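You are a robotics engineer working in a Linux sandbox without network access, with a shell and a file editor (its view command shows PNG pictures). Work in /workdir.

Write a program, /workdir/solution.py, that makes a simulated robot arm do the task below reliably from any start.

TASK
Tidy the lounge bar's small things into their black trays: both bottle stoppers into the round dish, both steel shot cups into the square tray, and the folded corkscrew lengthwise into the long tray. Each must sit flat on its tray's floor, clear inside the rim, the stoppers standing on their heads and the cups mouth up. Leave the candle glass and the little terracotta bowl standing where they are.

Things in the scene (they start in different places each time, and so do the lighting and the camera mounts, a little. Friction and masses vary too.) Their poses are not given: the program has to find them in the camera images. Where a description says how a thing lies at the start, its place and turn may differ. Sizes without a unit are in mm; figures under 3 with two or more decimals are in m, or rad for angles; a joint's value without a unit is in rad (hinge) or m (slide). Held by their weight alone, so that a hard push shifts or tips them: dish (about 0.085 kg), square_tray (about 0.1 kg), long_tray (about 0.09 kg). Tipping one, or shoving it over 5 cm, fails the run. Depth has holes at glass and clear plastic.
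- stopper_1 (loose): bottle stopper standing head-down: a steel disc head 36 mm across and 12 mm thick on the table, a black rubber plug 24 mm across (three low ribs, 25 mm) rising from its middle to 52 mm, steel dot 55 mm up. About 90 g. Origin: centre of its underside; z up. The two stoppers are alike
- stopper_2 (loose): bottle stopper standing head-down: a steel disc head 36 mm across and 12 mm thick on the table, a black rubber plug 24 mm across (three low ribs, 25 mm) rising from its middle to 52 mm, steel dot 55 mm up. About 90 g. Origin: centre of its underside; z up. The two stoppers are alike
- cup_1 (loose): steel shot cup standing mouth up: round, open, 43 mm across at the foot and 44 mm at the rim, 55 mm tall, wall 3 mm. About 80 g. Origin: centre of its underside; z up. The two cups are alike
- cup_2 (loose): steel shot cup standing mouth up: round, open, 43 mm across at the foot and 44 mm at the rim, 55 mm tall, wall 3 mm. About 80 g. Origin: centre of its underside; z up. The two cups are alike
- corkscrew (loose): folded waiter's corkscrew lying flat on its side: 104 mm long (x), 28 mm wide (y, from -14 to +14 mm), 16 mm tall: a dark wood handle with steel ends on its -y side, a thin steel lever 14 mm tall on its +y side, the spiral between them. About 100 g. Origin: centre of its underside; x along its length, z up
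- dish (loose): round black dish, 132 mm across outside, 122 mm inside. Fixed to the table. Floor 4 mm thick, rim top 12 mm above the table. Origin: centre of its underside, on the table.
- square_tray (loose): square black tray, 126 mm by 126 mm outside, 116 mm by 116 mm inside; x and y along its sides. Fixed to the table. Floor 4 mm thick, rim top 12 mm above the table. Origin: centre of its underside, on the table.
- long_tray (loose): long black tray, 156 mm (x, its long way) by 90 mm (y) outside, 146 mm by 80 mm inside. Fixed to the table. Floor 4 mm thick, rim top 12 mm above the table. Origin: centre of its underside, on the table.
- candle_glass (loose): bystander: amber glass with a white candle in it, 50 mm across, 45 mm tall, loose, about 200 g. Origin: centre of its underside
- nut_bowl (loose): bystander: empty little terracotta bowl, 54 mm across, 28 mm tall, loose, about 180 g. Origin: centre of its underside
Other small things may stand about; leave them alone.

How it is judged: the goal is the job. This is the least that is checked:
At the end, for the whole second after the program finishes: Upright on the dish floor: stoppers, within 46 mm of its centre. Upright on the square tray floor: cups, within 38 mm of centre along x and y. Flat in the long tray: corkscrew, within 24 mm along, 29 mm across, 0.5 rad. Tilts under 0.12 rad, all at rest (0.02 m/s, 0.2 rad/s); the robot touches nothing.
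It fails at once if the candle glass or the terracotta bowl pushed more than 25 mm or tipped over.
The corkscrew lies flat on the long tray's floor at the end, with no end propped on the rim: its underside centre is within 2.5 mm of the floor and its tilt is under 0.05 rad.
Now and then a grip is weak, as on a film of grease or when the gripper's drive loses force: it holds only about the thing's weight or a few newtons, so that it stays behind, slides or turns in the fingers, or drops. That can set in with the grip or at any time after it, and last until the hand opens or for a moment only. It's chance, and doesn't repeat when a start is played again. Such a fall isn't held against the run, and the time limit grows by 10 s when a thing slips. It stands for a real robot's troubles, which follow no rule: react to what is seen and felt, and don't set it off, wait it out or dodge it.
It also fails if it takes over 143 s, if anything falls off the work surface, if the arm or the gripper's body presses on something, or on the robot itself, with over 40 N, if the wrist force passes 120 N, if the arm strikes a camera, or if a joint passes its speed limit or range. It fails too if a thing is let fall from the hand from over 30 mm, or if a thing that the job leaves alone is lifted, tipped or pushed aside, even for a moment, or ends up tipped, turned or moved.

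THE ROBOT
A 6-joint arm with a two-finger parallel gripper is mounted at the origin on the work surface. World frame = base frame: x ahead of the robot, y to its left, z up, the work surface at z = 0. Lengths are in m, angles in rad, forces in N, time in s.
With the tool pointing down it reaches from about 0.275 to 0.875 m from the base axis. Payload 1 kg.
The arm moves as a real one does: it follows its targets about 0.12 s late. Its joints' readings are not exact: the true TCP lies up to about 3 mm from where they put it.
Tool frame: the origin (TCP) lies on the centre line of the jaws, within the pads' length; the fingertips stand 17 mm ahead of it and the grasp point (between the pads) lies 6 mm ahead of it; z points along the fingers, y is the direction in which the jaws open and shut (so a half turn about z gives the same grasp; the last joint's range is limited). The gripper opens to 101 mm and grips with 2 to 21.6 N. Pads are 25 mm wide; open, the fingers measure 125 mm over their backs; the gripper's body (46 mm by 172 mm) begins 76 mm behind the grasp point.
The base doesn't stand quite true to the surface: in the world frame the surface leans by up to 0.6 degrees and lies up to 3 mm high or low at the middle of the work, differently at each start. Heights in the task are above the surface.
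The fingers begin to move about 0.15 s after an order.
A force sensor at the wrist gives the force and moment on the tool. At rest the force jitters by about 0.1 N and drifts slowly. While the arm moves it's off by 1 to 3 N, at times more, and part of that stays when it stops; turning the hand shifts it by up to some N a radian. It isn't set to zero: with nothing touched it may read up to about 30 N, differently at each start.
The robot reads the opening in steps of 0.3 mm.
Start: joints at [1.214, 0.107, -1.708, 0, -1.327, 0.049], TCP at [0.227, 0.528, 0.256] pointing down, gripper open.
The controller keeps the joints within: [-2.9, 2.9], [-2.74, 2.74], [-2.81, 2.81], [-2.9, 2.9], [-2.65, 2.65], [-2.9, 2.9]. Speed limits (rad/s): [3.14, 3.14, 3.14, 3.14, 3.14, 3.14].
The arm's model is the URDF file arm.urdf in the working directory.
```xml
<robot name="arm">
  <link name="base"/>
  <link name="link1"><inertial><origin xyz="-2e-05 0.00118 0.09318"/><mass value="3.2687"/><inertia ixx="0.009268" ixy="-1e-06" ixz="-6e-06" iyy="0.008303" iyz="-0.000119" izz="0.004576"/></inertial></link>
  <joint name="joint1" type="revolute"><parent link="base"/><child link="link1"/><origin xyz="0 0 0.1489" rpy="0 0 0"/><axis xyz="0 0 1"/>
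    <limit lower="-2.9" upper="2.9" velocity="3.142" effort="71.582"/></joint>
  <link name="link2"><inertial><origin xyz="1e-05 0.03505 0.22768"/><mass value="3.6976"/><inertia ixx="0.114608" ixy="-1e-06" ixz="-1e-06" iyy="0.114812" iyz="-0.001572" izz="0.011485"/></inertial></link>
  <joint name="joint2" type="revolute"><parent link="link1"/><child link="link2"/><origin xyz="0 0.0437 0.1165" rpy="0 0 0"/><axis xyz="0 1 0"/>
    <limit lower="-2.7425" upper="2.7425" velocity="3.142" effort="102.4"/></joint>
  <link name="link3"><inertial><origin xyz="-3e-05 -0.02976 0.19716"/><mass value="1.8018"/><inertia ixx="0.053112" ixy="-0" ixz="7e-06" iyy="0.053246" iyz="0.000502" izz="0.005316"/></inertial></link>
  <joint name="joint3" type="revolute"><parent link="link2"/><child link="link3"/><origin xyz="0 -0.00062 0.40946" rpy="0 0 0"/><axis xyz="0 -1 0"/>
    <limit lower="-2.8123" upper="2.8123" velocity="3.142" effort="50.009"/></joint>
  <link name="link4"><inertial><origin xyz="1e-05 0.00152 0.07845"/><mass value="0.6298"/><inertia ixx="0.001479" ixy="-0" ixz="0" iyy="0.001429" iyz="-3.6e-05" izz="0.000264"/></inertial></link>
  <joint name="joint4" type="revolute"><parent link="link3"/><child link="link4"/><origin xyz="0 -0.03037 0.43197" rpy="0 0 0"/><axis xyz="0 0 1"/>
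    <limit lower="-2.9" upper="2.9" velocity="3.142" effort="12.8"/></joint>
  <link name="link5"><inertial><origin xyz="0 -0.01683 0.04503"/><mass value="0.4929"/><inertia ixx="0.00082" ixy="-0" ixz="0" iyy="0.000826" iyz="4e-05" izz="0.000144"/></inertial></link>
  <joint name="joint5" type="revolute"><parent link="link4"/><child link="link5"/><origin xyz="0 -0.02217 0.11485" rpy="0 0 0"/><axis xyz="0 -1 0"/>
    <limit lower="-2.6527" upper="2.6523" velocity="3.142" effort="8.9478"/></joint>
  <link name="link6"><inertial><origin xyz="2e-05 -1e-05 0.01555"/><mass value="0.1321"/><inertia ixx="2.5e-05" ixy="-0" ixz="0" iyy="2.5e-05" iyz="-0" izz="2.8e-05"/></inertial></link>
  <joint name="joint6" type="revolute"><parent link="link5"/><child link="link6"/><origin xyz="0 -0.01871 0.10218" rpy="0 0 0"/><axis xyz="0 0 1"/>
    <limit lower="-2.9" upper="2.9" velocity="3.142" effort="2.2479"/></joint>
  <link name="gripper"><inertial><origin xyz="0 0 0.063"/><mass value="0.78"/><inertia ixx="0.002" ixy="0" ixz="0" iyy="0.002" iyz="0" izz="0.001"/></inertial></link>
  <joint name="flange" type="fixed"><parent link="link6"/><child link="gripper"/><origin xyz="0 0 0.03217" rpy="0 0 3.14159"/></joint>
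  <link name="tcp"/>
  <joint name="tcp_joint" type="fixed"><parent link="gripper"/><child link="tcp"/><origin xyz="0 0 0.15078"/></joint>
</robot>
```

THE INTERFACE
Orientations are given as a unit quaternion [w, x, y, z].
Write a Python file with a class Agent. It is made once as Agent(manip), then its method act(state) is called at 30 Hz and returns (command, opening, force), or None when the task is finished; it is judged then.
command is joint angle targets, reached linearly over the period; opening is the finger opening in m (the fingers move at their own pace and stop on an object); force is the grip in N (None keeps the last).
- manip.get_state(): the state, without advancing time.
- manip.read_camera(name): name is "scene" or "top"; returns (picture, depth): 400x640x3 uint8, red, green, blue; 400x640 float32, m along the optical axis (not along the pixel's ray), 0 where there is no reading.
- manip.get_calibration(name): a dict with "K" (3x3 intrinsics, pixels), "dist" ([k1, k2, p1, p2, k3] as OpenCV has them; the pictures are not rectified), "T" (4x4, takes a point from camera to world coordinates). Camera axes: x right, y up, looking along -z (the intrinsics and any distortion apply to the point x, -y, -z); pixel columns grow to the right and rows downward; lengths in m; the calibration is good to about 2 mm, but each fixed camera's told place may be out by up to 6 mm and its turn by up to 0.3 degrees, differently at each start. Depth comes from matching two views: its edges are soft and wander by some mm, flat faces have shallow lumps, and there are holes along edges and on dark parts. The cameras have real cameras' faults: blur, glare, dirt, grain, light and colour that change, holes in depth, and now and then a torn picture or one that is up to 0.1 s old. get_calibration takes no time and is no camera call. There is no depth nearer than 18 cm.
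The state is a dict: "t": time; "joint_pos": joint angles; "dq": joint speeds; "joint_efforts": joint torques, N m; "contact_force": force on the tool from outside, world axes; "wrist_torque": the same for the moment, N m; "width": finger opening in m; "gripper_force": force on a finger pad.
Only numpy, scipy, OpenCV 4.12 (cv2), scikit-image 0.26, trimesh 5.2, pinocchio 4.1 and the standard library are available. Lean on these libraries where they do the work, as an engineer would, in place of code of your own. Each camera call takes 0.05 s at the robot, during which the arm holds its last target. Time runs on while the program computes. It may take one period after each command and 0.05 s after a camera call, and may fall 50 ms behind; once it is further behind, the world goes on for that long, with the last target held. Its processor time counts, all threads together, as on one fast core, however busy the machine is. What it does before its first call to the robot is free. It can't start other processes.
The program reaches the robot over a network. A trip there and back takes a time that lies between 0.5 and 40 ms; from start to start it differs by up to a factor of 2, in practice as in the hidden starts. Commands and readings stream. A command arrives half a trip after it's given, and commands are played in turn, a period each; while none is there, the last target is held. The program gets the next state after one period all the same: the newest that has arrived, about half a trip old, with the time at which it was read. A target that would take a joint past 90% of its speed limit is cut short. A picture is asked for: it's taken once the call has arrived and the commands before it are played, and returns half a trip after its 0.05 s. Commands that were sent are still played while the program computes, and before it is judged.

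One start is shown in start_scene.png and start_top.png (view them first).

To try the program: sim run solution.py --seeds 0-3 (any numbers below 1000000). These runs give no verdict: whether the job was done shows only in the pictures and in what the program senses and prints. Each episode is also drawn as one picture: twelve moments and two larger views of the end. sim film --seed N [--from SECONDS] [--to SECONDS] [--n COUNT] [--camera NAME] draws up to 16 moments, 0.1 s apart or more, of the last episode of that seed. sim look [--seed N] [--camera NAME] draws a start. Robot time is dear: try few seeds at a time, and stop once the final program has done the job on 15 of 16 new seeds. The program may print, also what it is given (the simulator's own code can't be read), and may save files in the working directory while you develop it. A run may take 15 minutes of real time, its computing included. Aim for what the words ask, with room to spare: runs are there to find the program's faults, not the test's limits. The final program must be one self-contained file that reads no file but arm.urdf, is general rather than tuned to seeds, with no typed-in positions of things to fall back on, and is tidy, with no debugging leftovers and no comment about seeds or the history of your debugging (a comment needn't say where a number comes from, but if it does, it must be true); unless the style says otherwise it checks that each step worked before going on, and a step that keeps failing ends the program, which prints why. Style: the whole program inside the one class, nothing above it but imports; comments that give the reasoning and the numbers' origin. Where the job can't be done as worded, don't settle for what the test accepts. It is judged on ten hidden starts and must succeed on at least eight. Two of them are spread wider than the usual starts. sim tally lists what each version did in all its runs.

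View /workdir/start_scene.png

View /workdir/start_top.png

```bash
cd /workdir; ls -la; cat arm.urdf; sim --help; sim run --help; sim look --help; sim film --help; nproc; python -V
```

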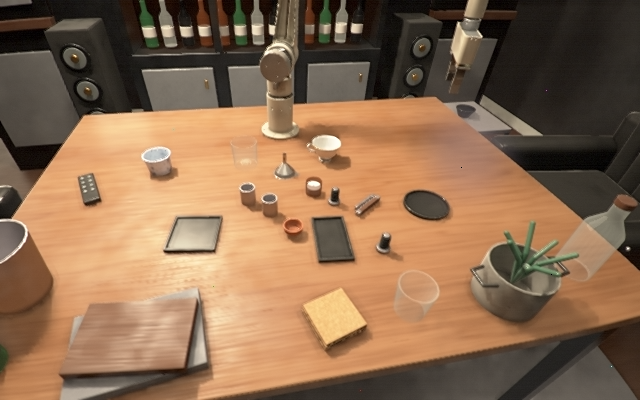

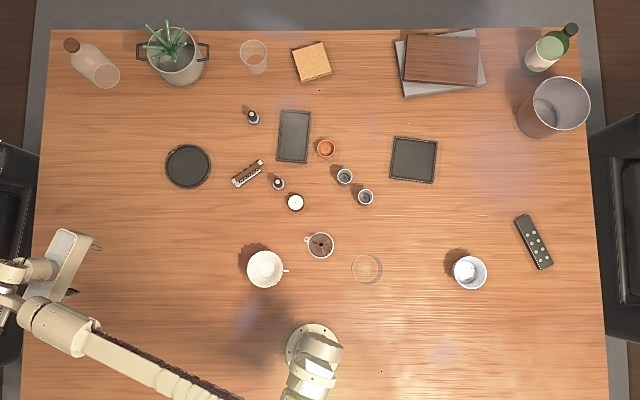

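```text
total 616
drwxr-xr-x  3 agent agent   4096 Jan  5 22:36 .
drwxr-xr-x 23 root  root    4096 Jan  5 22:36 ..
-rw-r--r--  1 agent agent   3043 Jan  1  1970 arm.urdf
drwxr-xr-x  2 agent agent   4096 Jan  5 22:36 pics
-rw-r--r--  1 agent agent 323475 Jan  1  1970 start_scene.png
-rw-r--r--  1 agent agent 288040 Jan  1  1970 start_top.png
<robot name="arm">
  <link name="base"/>
  <link name="link1"><inertial><origin xyz="-2e-05 0.00118 0.09318"/><mass value="3.2687"/><inertia ixx="0.009268" ixy="-1e-06" ixz="-6e-06" iyy="0.008303" iyz="-0.000119" izz="0.004576"/></inertial></link>
  <joint name="joint1" type="revolute"><parent link="base"/><child link="link1"/><origin xyz="0 0 0.1489" rpy="0 0 0"/><axis xyz="0 0 1"/>
    <limit lower="-2.9" upper="2.9" velocity="3.142" effort="71.582"/></joint>
  <link name="link2"><inertial><origin xyz="1e-05 0.03505 0.22768"/><mass value="3.6976"/><inertia ixx="0.114608" ixy="-1e-06" ixz="-1e-06" iyy="0.114812" iyz="-0.001572" izz="0.011485"/></inertial></link>
  <joint name="joint2" type="revolute"><parent link="link1"/><child link="link2"/><origin xyz="0 0.0437 0.1165" rpy="0 0 0"/><axis xyz="0 1 0"/>
    <limit lower="-2.7425" upper="2.7425" velocity="3.142" effort="102.4"/></joint>
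  <link name="link3"><inertial><origin xyz="-3e-05 -0.02976 0.19716"/><mass value="1.8018"/><inertia ixx="0.053112" ixy="-0" ixz="7e-06" iyy="0.053246" iyz="0.000502" izz="0.005316"/></inertial></link>
  <joint name="joint3" type="revolute"><parent link="link2"/><child link="link3"/><origin xyz="0 -0.00062 0.40946" rpy="0 0 0"/><axis xyz="0 -1 0"/>
    <limit lower="-2.8123" upper="2.8123" velocity="3.142" effort="50.009"/></joint>
  <link name="link4"><inertial><origin xyz="1e-05 0.00152 0.07845"/><mass value="0.6298"/><inertia ixx="0.001479" ixy="-0" ixz="0" iyy="0.001429" iyz="-3.6e-05" izz="0.000264"/></inertial></link>
  <joint name="joint4" type="revolute"><parent link="link3"/><child link="link4"/><origin xyz="0 -0.03037 0.43197" rpy="0 0 0"/><axis xyz="0 0 1"/>
    <limit lower="-2.9" upper="2.9" velocity="3.142" effort="12.8"/></joint>
  <link name="link5"><inertial><origin xyz="0 -0.01683 0.04503"/><mass value="0.4929"/><inertia ixx="0.00082" ixy="-0" ixz="0" iyy="0.000826" iyz="4e-05" izz="0.000144"/></inertial></link>
  <joint name="joint5" type="revolute"><parent link="link4"/><child link="link5"/><origin xyz="0 -0.02217 0.11485" rpy="0 0 0"/><axis xyz="0 -1 0"/>
    <limit lower="-2.6527" upper="2.6523" velocity="3.142" effort="8.9478"/></joint>
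  <link name="link6"><inertial><origin xyz="2e-05 -1e-05 0.01555"/><mass value="0.1321"/><inertia ixx="2.5e-05" ixy="-0" ixz="0" iyy="2.5e-05" iyz="-0" izz="2.8e-05"/></inertial></link>
  <joint name="joint6" type="revolute"><parent link="link5"/><child link="link6"/><origin xyz="0 -0.01871 0.10218" rpy="0 0 0"/><axis xyz="0 0 1"/>
    <limit lower="-2.9" upper="2.9" velocity="3.142" effort="2.2479"/></joint>
  <link name="gripper"><inertial><origin xyz="0 0 0.063"/><mass value="0.78"/><inertia ixx="0.002" ixy="0" ixz="0" iyy="0.002" iyz="0" izz="0.001"/></inertial></link>
  <joint name="flange" type="fixed"><parent link="link6"/><child link="gripper"/><origin xyz="0 0 0.03217" rpy="0 0 3.14159"/></joint>
  <link name="tcp"/>
  <joint name="tcp_joint" type="fixed"><parent link="gripper"/><child link="tcp"/><origin xyz="0 0 0.15078"/></joint>
</robot>usage: sim [-h] {run,look,film,tally} ...

positional arguments:
  {run,look,film,tally}

options:
  -h, --help            show this help message and exit
usage: sim run [-h] [--seeds SEEDS] [--film] program

positional arguments:
  program

options:
  -h, --help     show this help message and exit
  --seeds SEEDS
  --film
usage: sim look [-h] [--seed SEED] [--camera CAMERA]

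options:
  -h, --help       show this help message and exit
  --seed SEED
  --camera CAMERA
usage: sim film [-h] [--seed SEED] [--from START] [--to STOP] [--n N]
                [--camera CAMERA]

options:
  -h, --help       show this help message and exit
  --seed SEED
  --from START
  --to STOP
  --n N
  --camera CAMERA
4
Python 3.13.15
```

```bash
cd /workdir; mkdir -p data dev; cat > dev/grab.py <<'E'
import numpy as np, pickle, time, glob
class Agent:
    def __init__(s, m):
        s.m=m
    def act(s, st):
        d={'state':st}
        for c in ('top','scene'):
            d[c]={'cal':s.m.get_calibration(c),'fr':[s.m.read_camera(c) for _ in range(6)]}
        n=len(glob.glob('/workdir/data/g*.pkl'))
        pickle.dump(d,open('data/g_%d.pkl'%int(abs(d['top']['cal']['T'][0][3])*1e7),'wb'))
        print(st, d['top']['cal'], d['scene']['cal'], s.m.get_state()['t'])
        return None
E
time sim run dev/grab.py --seeds 0-1; ls data pics; sim look --seed 2; sim tally
```

```text
seed 0: ran (2.22 s)
  peaks (forces smoothed over 0.04 s; joint_speed as a share of its limit): {'wrist_N': 0.55, 'joint_speed': 0.01}
  printed:
    {'t': 0.0, 'joint_pos': array([ 1.21394563,  0.11638237, -1.72192812,  0.00264149, -1.32670126,
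            0.04900085]), 'dq': array([ 1.39200868e-03,  1.29678618e-02, -2.09778459e-02,  3.31390870e-03,
           -6.34733780e-03, -3.11127699e-05]), 'joint_efforts': array([ -0.04097349, -16.37928307,  13.60190474,  -0.65856075,
            -0.09924241,   0.02032033]), 'contact_force': array([  3.30326093,   6.36823673, -10.66803175]), 'wrist_torque': array([ 0.15881112, -0.19639119, -0.0665821 ]), 'gripper_force': 0.0, 'width': 0.100624} {'K': array([[485. ,   0. , 310.5],
           [  0. , 485. , 179. ],
           [  0. ,   0. ,   1. ]]), 'dist': array([ 0.16, -0.22,  0.  ,  0.  ,  0.  ]), 'T': array([[ 0.01086866,  0.98145818, -0.191368  ,  0.22166973],
           [-0.99993204,  0.00986049, -0.00621981, -0.00537104],
           [-0.0042175 ,  0.1914226 ,  0.98149865,  1.43321782],
           [ 0.        ,  0.        ,  0.        ,  1.        ]])} {'K': array([[326.13,   0.  , 300.79],
           [  0.  , 324.79, 206.64],
           [  0.  ,   0.  ,   1.  ]]), 'dist': array([ 0.023, -0.038,  0.   ,  0.   ,  0.   ]), 'T': array([[ 0.20792239, -0.62942584,  0.74872651,  1.20217968],
           [ 0.97807097,  0.12434748, -0.16707747, -0.16002059],
           [ 0.01206062,  0.76704681,  0.64147777,  0.64502522],
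           [ 0.        ,  0.        ,  0.        ,  1.        ]])} 0.9083
seed 1: ran (2.15 s)
  peaks (forces smoothed over 0.04 s; joint_speed as a share of its limit): {'wrist_N': 0.39, 'joint_speed': 0.0}
  printed:
    {'t': 0.0, 'joint_pos': array([ 1.21400473,  0.11618262, -1.70749502,  0.00264887, -1.3271928 ,
            0.04900667]), 'dq': array([-0.00069629,  0.0016887 , -0.00567191,  0.0009267 , -0.00407966,
            0.00158374]), 'joint_efforts': array([ -0.18047384, -16.29961853,  14.39365434,  -0.65582962,
             0.01805201,   0.04825175]), 'contact_force': array([ 0.95368713, -6.05721591, -2.75052365]), 'wrist_torque': array([-0.05260148,  0.03383015, -0.0717645 ]), 'gripper_force': 0.0, 'width': 0.100624} {'K': array([[485. ,   0. , 310.5],
           [  0. , 485. , 179. ],
           [  0. ,   0. ,   1. ]]), 'dist': array([ 0.16, -0.22,  0.  ,  0.  ,  0.  ]), 'T': array([[ 0.01426931,  0.98196874, -0.18850405,  0.23248216],
           [-0.99965291,  0.01818544,  0.01906155,  0.02405586],
           [ 0.02214587,  0.18816663,  0.98188741,  1.41453071],
           [ 0.        ,  0.        ,  0.        ,  1.        ]])} {'K': array([[326.13,   0.  , 300.79],
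           [  0.  , 324.79, 206.64],
           [  0.  ,   0.  ,   1.  ]]), 'dist': array([ 0.023, -0.038,  0.   ,  0.   ,  0.   ]), 'T': array([[ 0.20605564, -0.64985299,  0.73159563,  1.19152587],
           [ 0.9783994 ,  0.14950881, -0.14276462, -0.13532797],
           [-0.01660398,  0.74521018,  0.6666229 ,  0.63805268],
           [ 0.        ,  0.        ,  0.        ,  1.        ]])} 0.8417
2 run
data:
g_2216697.pkl
g_2324821.pkl

pics:
picture: /workdir/pics/look_1.png
version 1, dev/grab.py: 2 runs, on seeds 0-1; peak wrist force 1 N, highest fall 0 mm, largest shift of a thing to be left alone 0 mm
The program as it stands hasn't run.

real	0m11.321s
user	0m0.043s
sys	0m0.016s
```

```bash
cd /workdir; sed -i '/print(st/d' dev/grab.py; sed -i "s/        return None/        print(int(abs(d['top']['cal']['T'][0][3])*1e7)); return None/" dev/grab.py; mv data/g_2216697.pkl data/s0.pkl; mv data/g_2324821.pkl data/s1.pkl
cat > dev/v.py <<'E'
import pickle,sys,numpy as np,cv2
def cloud(cal,dep):
    v,u=np.mgrid[:400,:640]
    p=cv2.undistortPoints(np.stack([u,v],-1).reshape(-1,1,2).astype(np.float32),cal['K'],cal['dist']).reshape(400,640,2)
    r=np.dstack([p[...,0],-p[...,1],-np.ones((400,640))])@cal['T'][:3,:3].T
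    return r*dep[...,None]+cal['T'][:3,3]
if __name__=='__main__':
  d=pickle.load(open(f'data/s{sys.argv[1]}.pkl','rb'))
  for c,(x0,x1,y0,y1) in (('top',(140,480,80,250)),('scene',(140,480,130,300))):
    fr=d[c]['fr']; D=np.array([f[1] for f in fr]); D[D==0]=np.nan
    dep=np.nanmedian(D,0); im=np.median([f[0] for f in fr],0).astype(np.uint8)
    rows=[im[...,::-1]]
    for dd in (dep,D[0]):
        P=cloud(d[c]['cal'],dd); z=P[...,2]
        zi=cv2.applyColorMap(np.clip((np.nan_to_num(z)+.015)/.08*255,0,255).astype(np.uint8),cv2.COLORMAP_TURBO); zi[np.isnan(z)]=0
        rows.append(zi)
    cv2.imwrite(f'pics/v_{c}.png',np.vstack([cv2.resize(r[y0:y1,x0:x1],None,fx=4,fy=4,interpolation=cv2.INTER_CUBIC if i==0 else cv2.INTER_NEAREST) for i,r in enumerate(rows)]))
E
python dev/v.py 0 2>/dev/null
```

View /workdir/pics/v_top.png

View /workdir/pics/v_scene.png

View /workdir/pics/look_1.png

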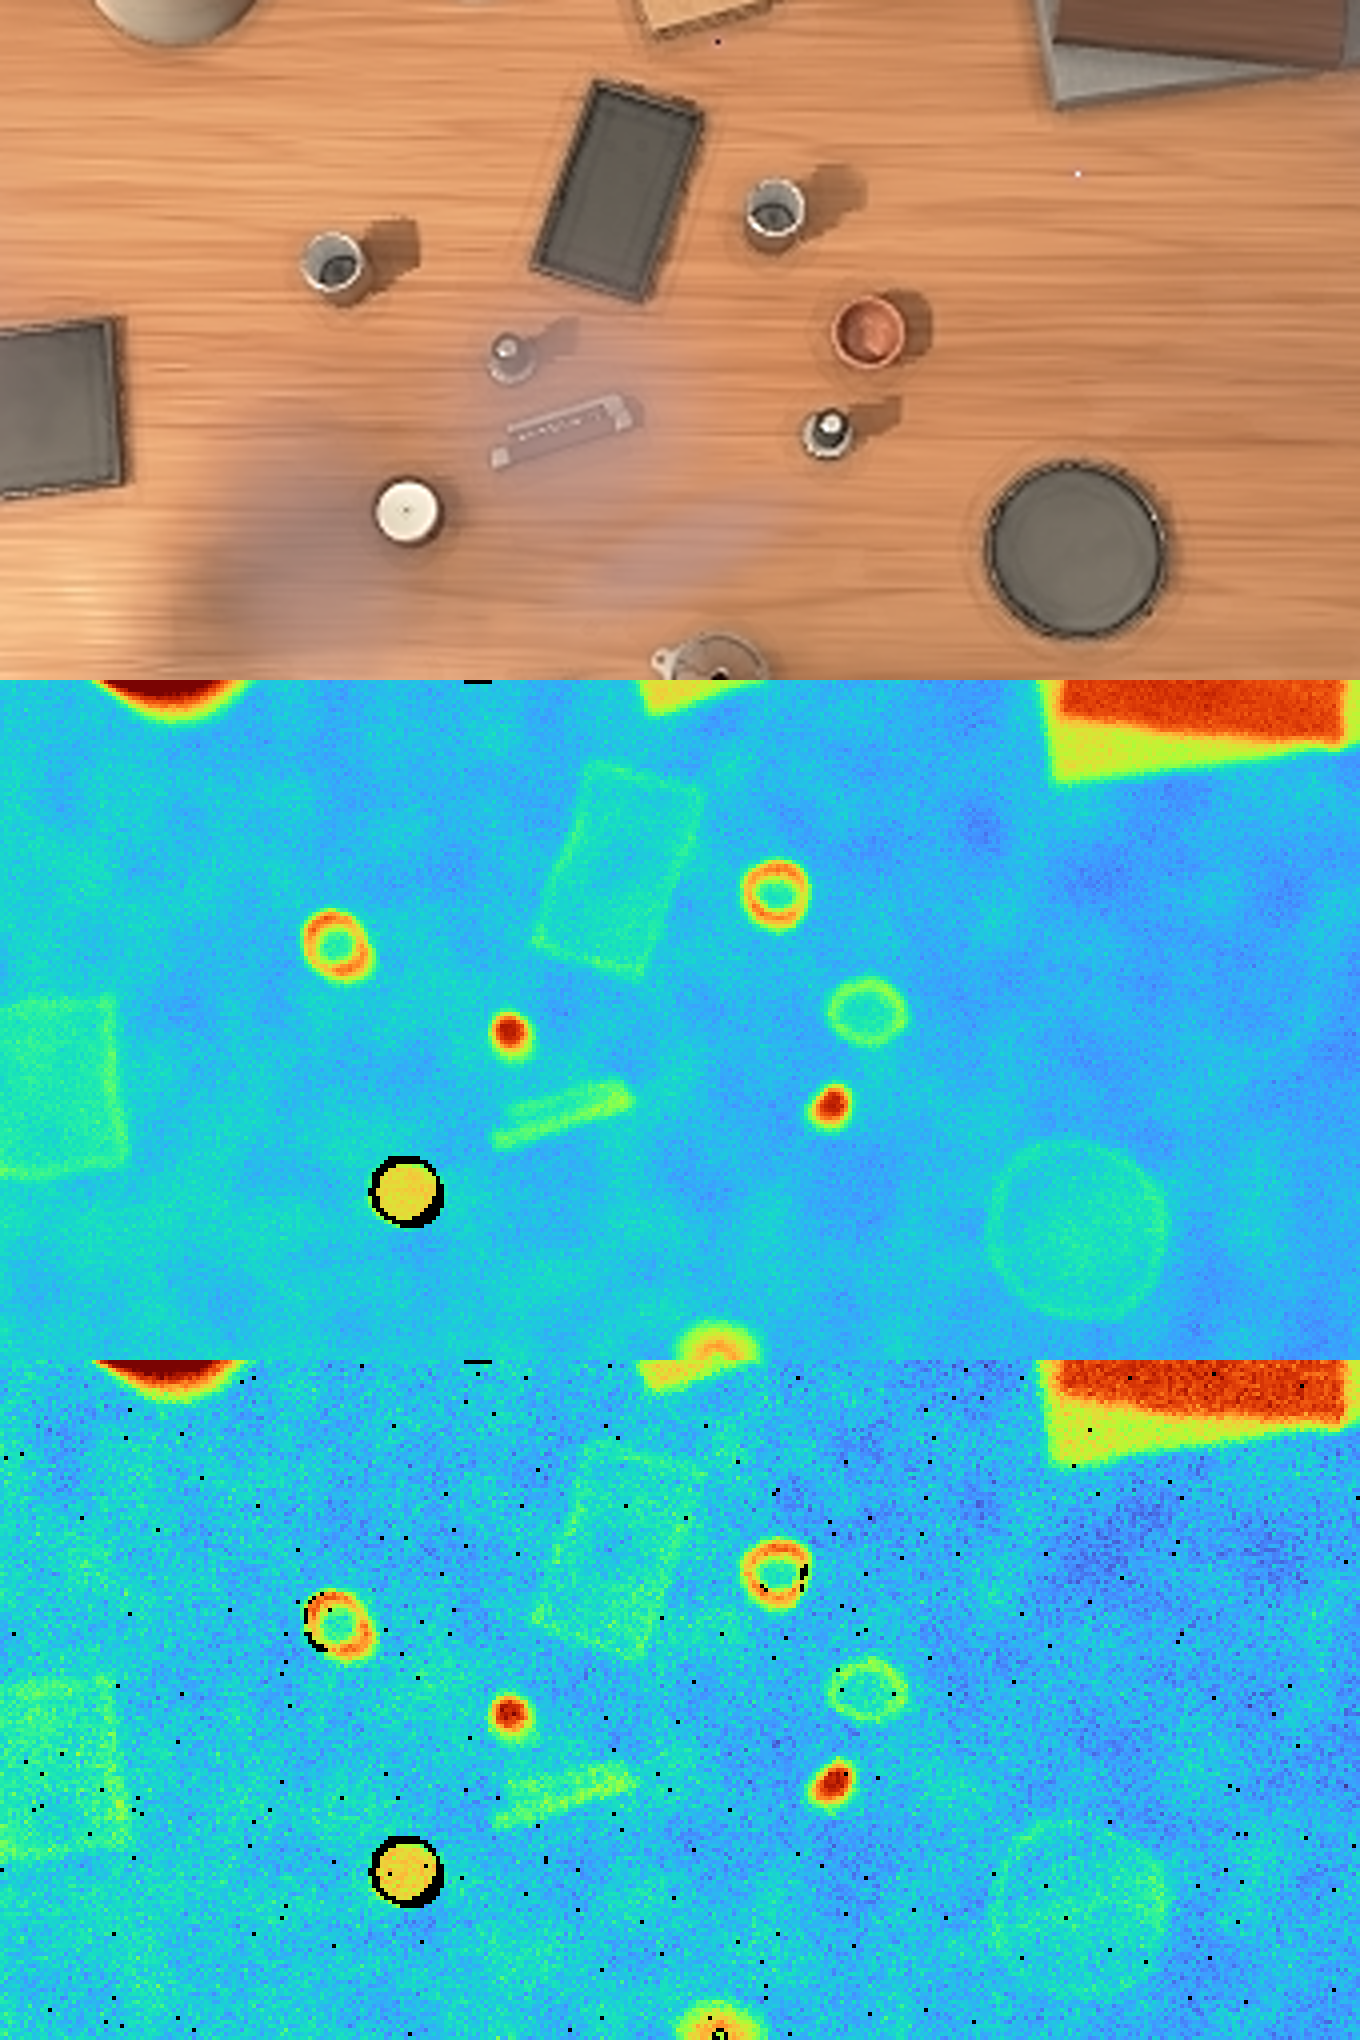

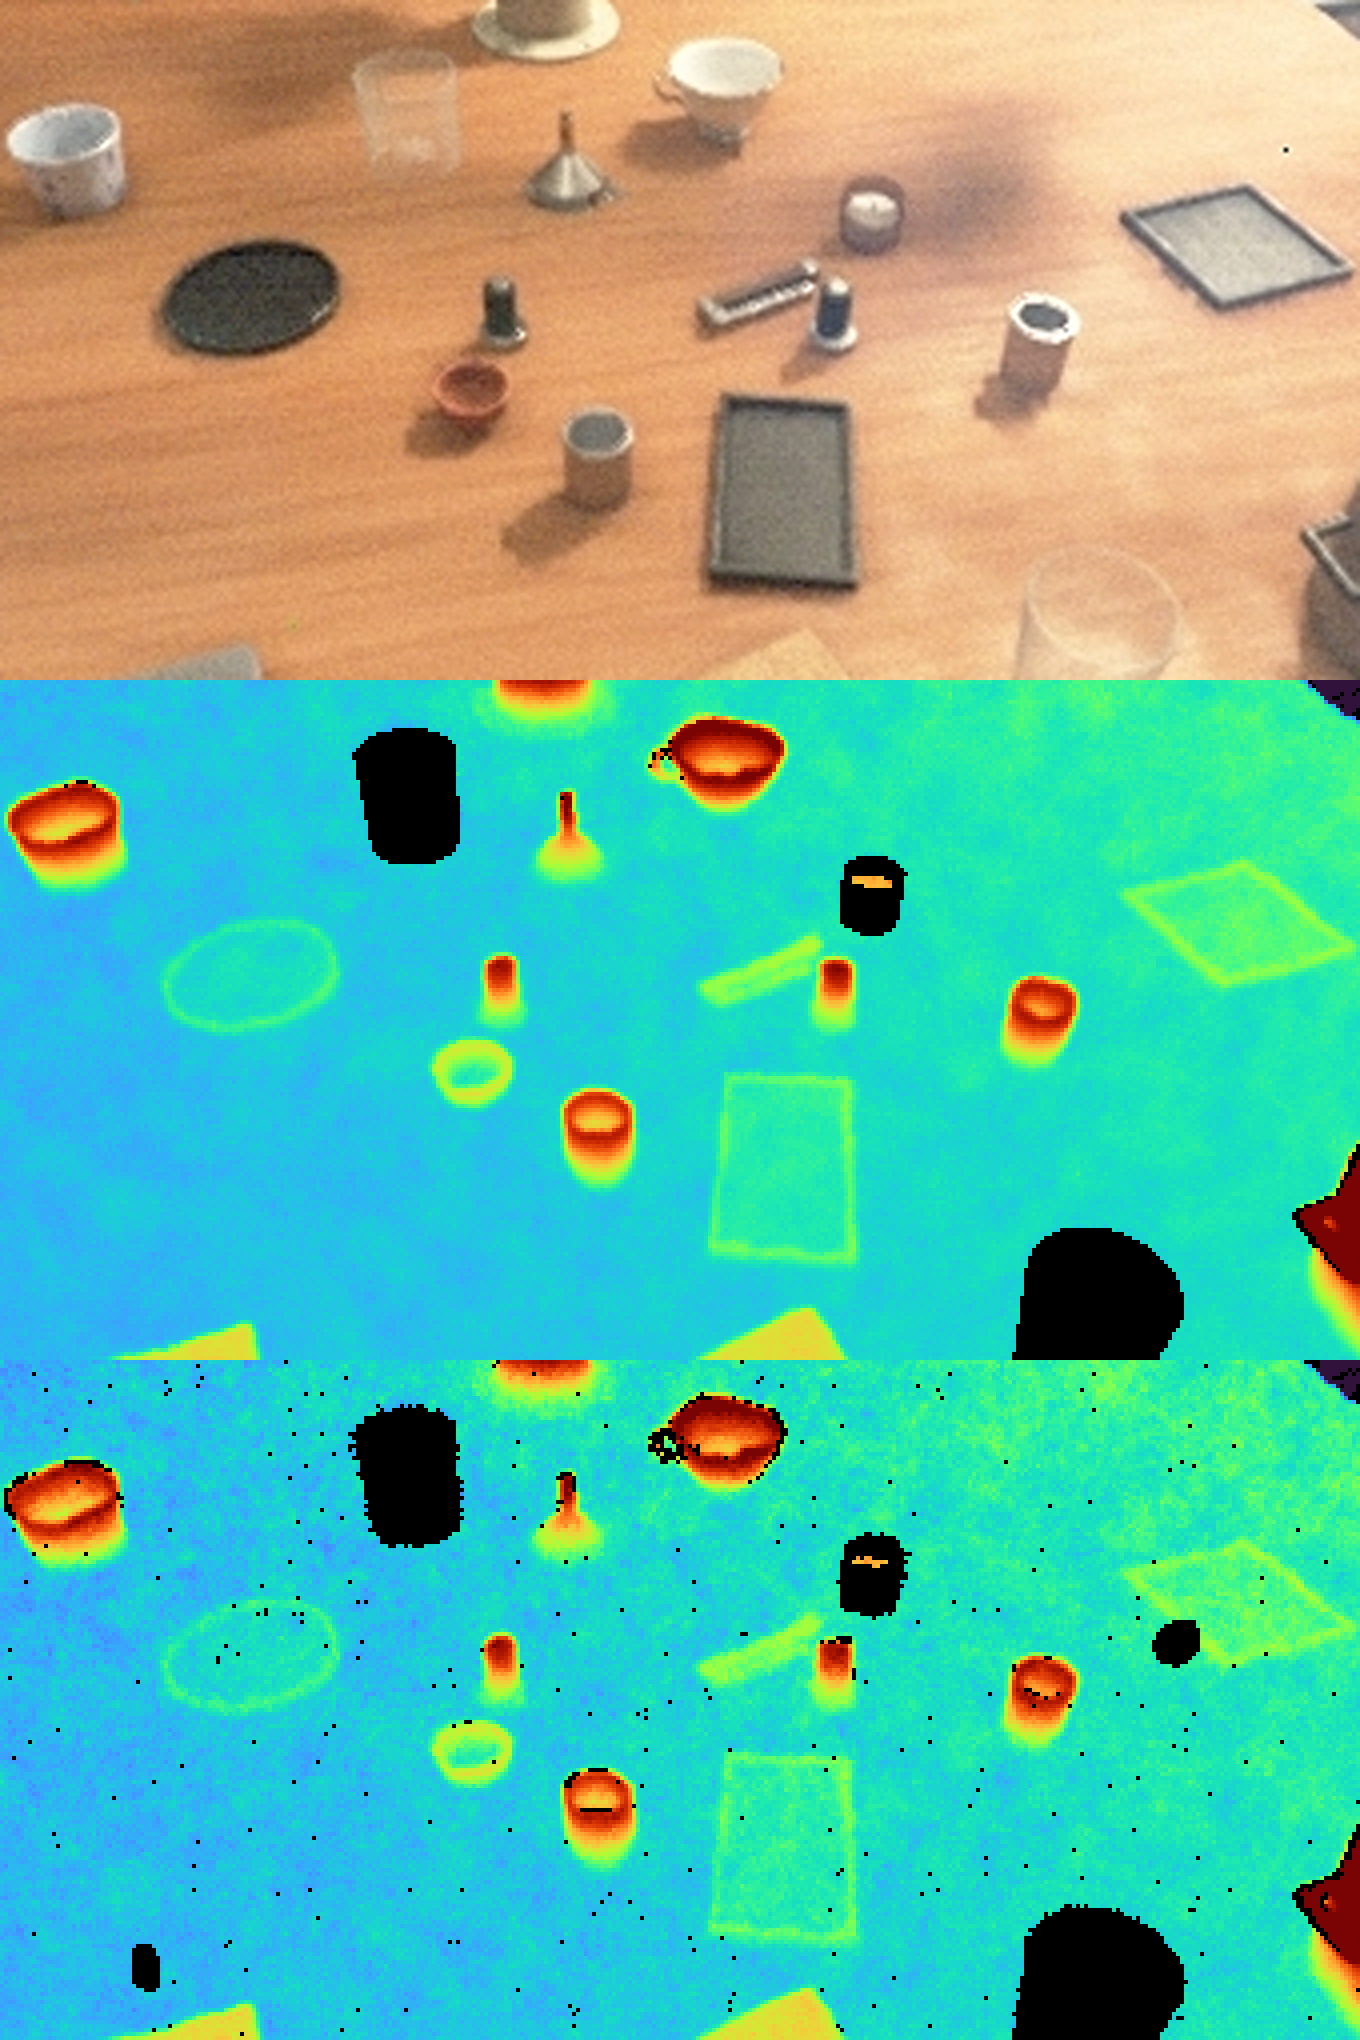

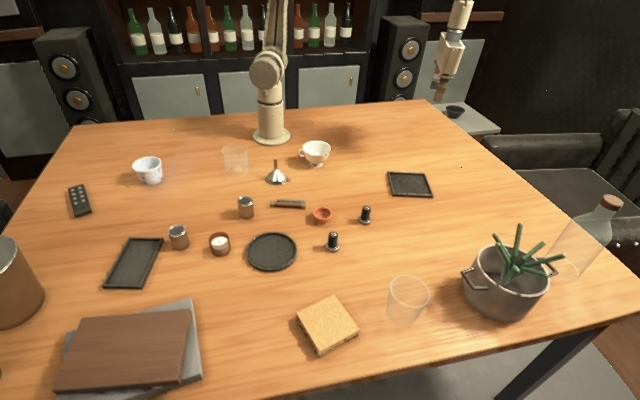

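```bash
cd /workdir; cat > dev/probe.py <<'E'
import numpy as np, pickle, pinocchio as pin
from scipy.spatial.transform import Rotation as Ro
class Agent:
    def __init__(s, m):
        s.m=m; s.mod=pin.buildModelFromUrdf('arm.urdf'); s.dat=s.mod.createData(); s.f=s.mod.getFrameId('tcp'); s.g=None; s.log=[]; s.w=0.1
    def fk(s,q):
        pin.framesForwardKinematics(s.mod,s.dat,q); return s.dat.oMf[s.f].copy()
    def ik(s,p,R,q):
        q=q.copy()
        for _ in range(60):
            M=s.fk(q); e=np.r_[p-M.translation,pin.log3(R@M.rotation.T)]
            if np.abs(e).max()<1e-6:break
            J=pin.computeFrameJacobian(s.mod,s.dat,q,s.f,pin.LOCAL_WORLD_ALIGNED)
            d=np.linalg.solve(J.T@J+1e-5*np.eye(6),J.T@e); q+=d*min(1,.3/np.abs(d).max())
        return q
    def shot(s,n=6):
        d={'state':s.st,'cmd':s.q.copy()}
        for c in ('top','scene'):
            d[c]={'cal':s.m.get_calibration(c),'fr':[s.m.read_camera(c) for _ in range(n)]}
        return d
    def run(s):
        s.q=np.array([1.214,0.107,-1.708,0,-1.327,0.049]); D=s.shot(8); D['shots']=[]
        print(s.fk(s.q))
        for p,yaw,w in (((.55,.2,.15),0,.1),((.55,.0,.15),1.57,.06),((.55,-.2,.15),.7,.0)):
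            y=np.array([-np.sin(yaw),np.cos(yaw),0]); z=np.array([0,0,-1.])
            qs=[s.ik(np.array(p),np.c_[np.cross(k*y,z),k*y,z],s.q) for k in (1,-1)]
            q1=min(qs,key=lambda q:abs(q[5])); q0=s.q.copy(); print(q1)
            for i in range(45):
                u=(i+1)/45; s.q=q0+(q1-q0)*(10*u**3-15*u**4+6*u**5); yield
            s.w=w
            for i in range(35): yield
            D['shots'].append(s.shot(5))
        D['log']=s.log
        pickle.dump(D,open('data/p_%d.pkl'%int(abs(D['top']['cal']['T'][0][3])*1e7),'wb'));print(int(abs(D['top']['cal']['T'][0][3])*1e7))
    def act(s, st):
        s.st=st
        if s.g is None: s.g=s.run()
        try: next(s.g)
        except StopIteration: return None
        s.log.append((st,s.q.copy(),s.w))
        return s.q,s.w,15
E
sim run dev/probe.py --seeds 2-3; ls data pics
```

```bash
cd /workdir; sed -i 's/range(6)/range(8)/' dev/grab.py; sim run dev/grab.py --seeds 4-11 | tee /tmp/o.txt | grep -v peaks; python - <<'E'
import re,os
t=open('/tmp/o.txt').read()
for s,n in re.findall(r'seed (\d+): ran.*?printed:\s+(\d+)',t,re.S): os.rename(f'data/g_{n}.pkl',f'data/s{s}.pkl')
E
ls data
```

```text
seed 2: stopped at 11.54 s: the program stopped with an error, or used up its computing time (11.54 s)
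  peaks (forces smoothed over 0.04 s; joint_speed as a share of its limit): {'wrist_N': 1.23, 'joint_speed': 0.75}
  printed:
    Traceback (most recent call last):
      File "/workdir/dev/probe.py", line 38, in act
        try: next(s.g)
             ~~~~^^^^^
      File "/workdir/dev/probe.py", line 34, in run
        pickle.dump(D,open('data/p_%d.pkl'%int(abs(D['top']['cal']['T'][0][3])*1e7),'wb'));print(int(abs(D['top']['cal']['T'][0][3])*1e7))
        ~~~~~~~~~~~^^^^^^^^^^^^^^^^^^^^^^^^^^^^^^^^^^^^^^^^^^^^^^^^^^^^^^^^^^^^^^^^^^^^^^^
    OSError: [Errno 27] File too large
      R =
        0.394748     0.918789 -0.000142276
        0.918789    -0.394748 -0.000381692
    -0.000406858  1.99509e-05           -1
      p = 0.226952 0.528206 0.255176
    
    [ 3.96923635e-01  2.17819946e-01 -1.78720888e+00 -1.44032265e-08
     -1.13656381e+00  3.96926302e-01]
    [ 5.12406099e-02  1.37082326e-01 -1.87973917e+00 -1.69729035e-11
     -1.12477115e+00 -1.51875674e+00]
    [-3.00617885e-01  2.17820408e-01 -1.78720804e+00 -1.34546303e-09
     -1.13656420e+00 -1.00061523e+00]
seed 3: stopped at 11.12 s: the program stopped with an error, or used up its computing time (11.12 s)
  peaks (forces smoothed over 0.04 s; joint_speed as a share of its limit): {'wrist_N': 1.2, 'joint_speed': 0.75}
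  printed:
    Traceback (most recent call last):
      File "/workdir/dev/probe.py", line 38, in act
        try: next(s.g)
             ~~~~^^^^^
      File "/workdir/dev/probe.py", line 34, in run
        pickle.dump(D,open('data/p_%d.pkl'%int(abs(D['top']['cal']['T'][0][3])*1e7),'wb'));print(int(abs(D['top']['cal']['T'][0][3])*1e7))
        ~~~~~~~~~~~^^^^^^^^^^^^^^^^^^^^^^^^^^^^^^^^^^^^^^^^^^^^^^^^^^^^^^^^^^^^^^^^^^^^^^^
    OSError: [Errno 27] File too large
      R =
        0.394748     0.918789 -0.000142276
        0.918789    -0.394748 -0.000381692
    -0.000406858  1.99509e-05           -1
      p = 0.226952 0.528206 0.255176
    
    [ 3.96923635e-01  2.17819946e-01 -1.78720888e+00 -1.44032265e-08
     -1.13656381e+00  3.96926302e-01]
    [ 5.12406099e-02  1.37082326e-01 -1.87973917e+00 -1.69729035e-11
     -1.12477115e+00 -1.51875674e+00]
    [-3.00617885e-01  2.17820408e-01 -1.78720804e+00 -1.34546303e-09
     -1.13656420e+00 -1.00061523e+00]
seed 2 drawn, picture: /workdir/pics/film_4_2.png
seed 3 drawn, picture: /workdir/pics/film_4_3.png
2 run
data:
p_2161051.pkl
p_2331680.pkl
s0.pkl
s1.pkl

pics:
film_4_2.png
film_4_3.png
look_1.png
v_scene.png
v_top.png
```

```text
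seed 4: ran (2.39 s)
  printed:
    2459208
seed 5: ran (2.5 s)
  printed:
    2248880
seed 6: ran (2.52 s)
  printed:
    2264932
seed 7: ran (2.45 s)
  printed:
    1989847
seed 8: ran (2.35 s)
  printed:
    2257891
seed 9: ran (2.5 s)
  printed:
    2451286
seed 10: ran (2.46 s)
  printed:
    2268799
seed 11: ran (2.4 s)
  printed:
    2265162
8 run
p_2161051.pkl
p_2331680.pkl
s0.pkl
s1.pkl
s10.pkl
s11.pkl
s4.pkl
s5.pkl
s6.pkl
s7.pkl
s8.pkl
s9.pkl
```

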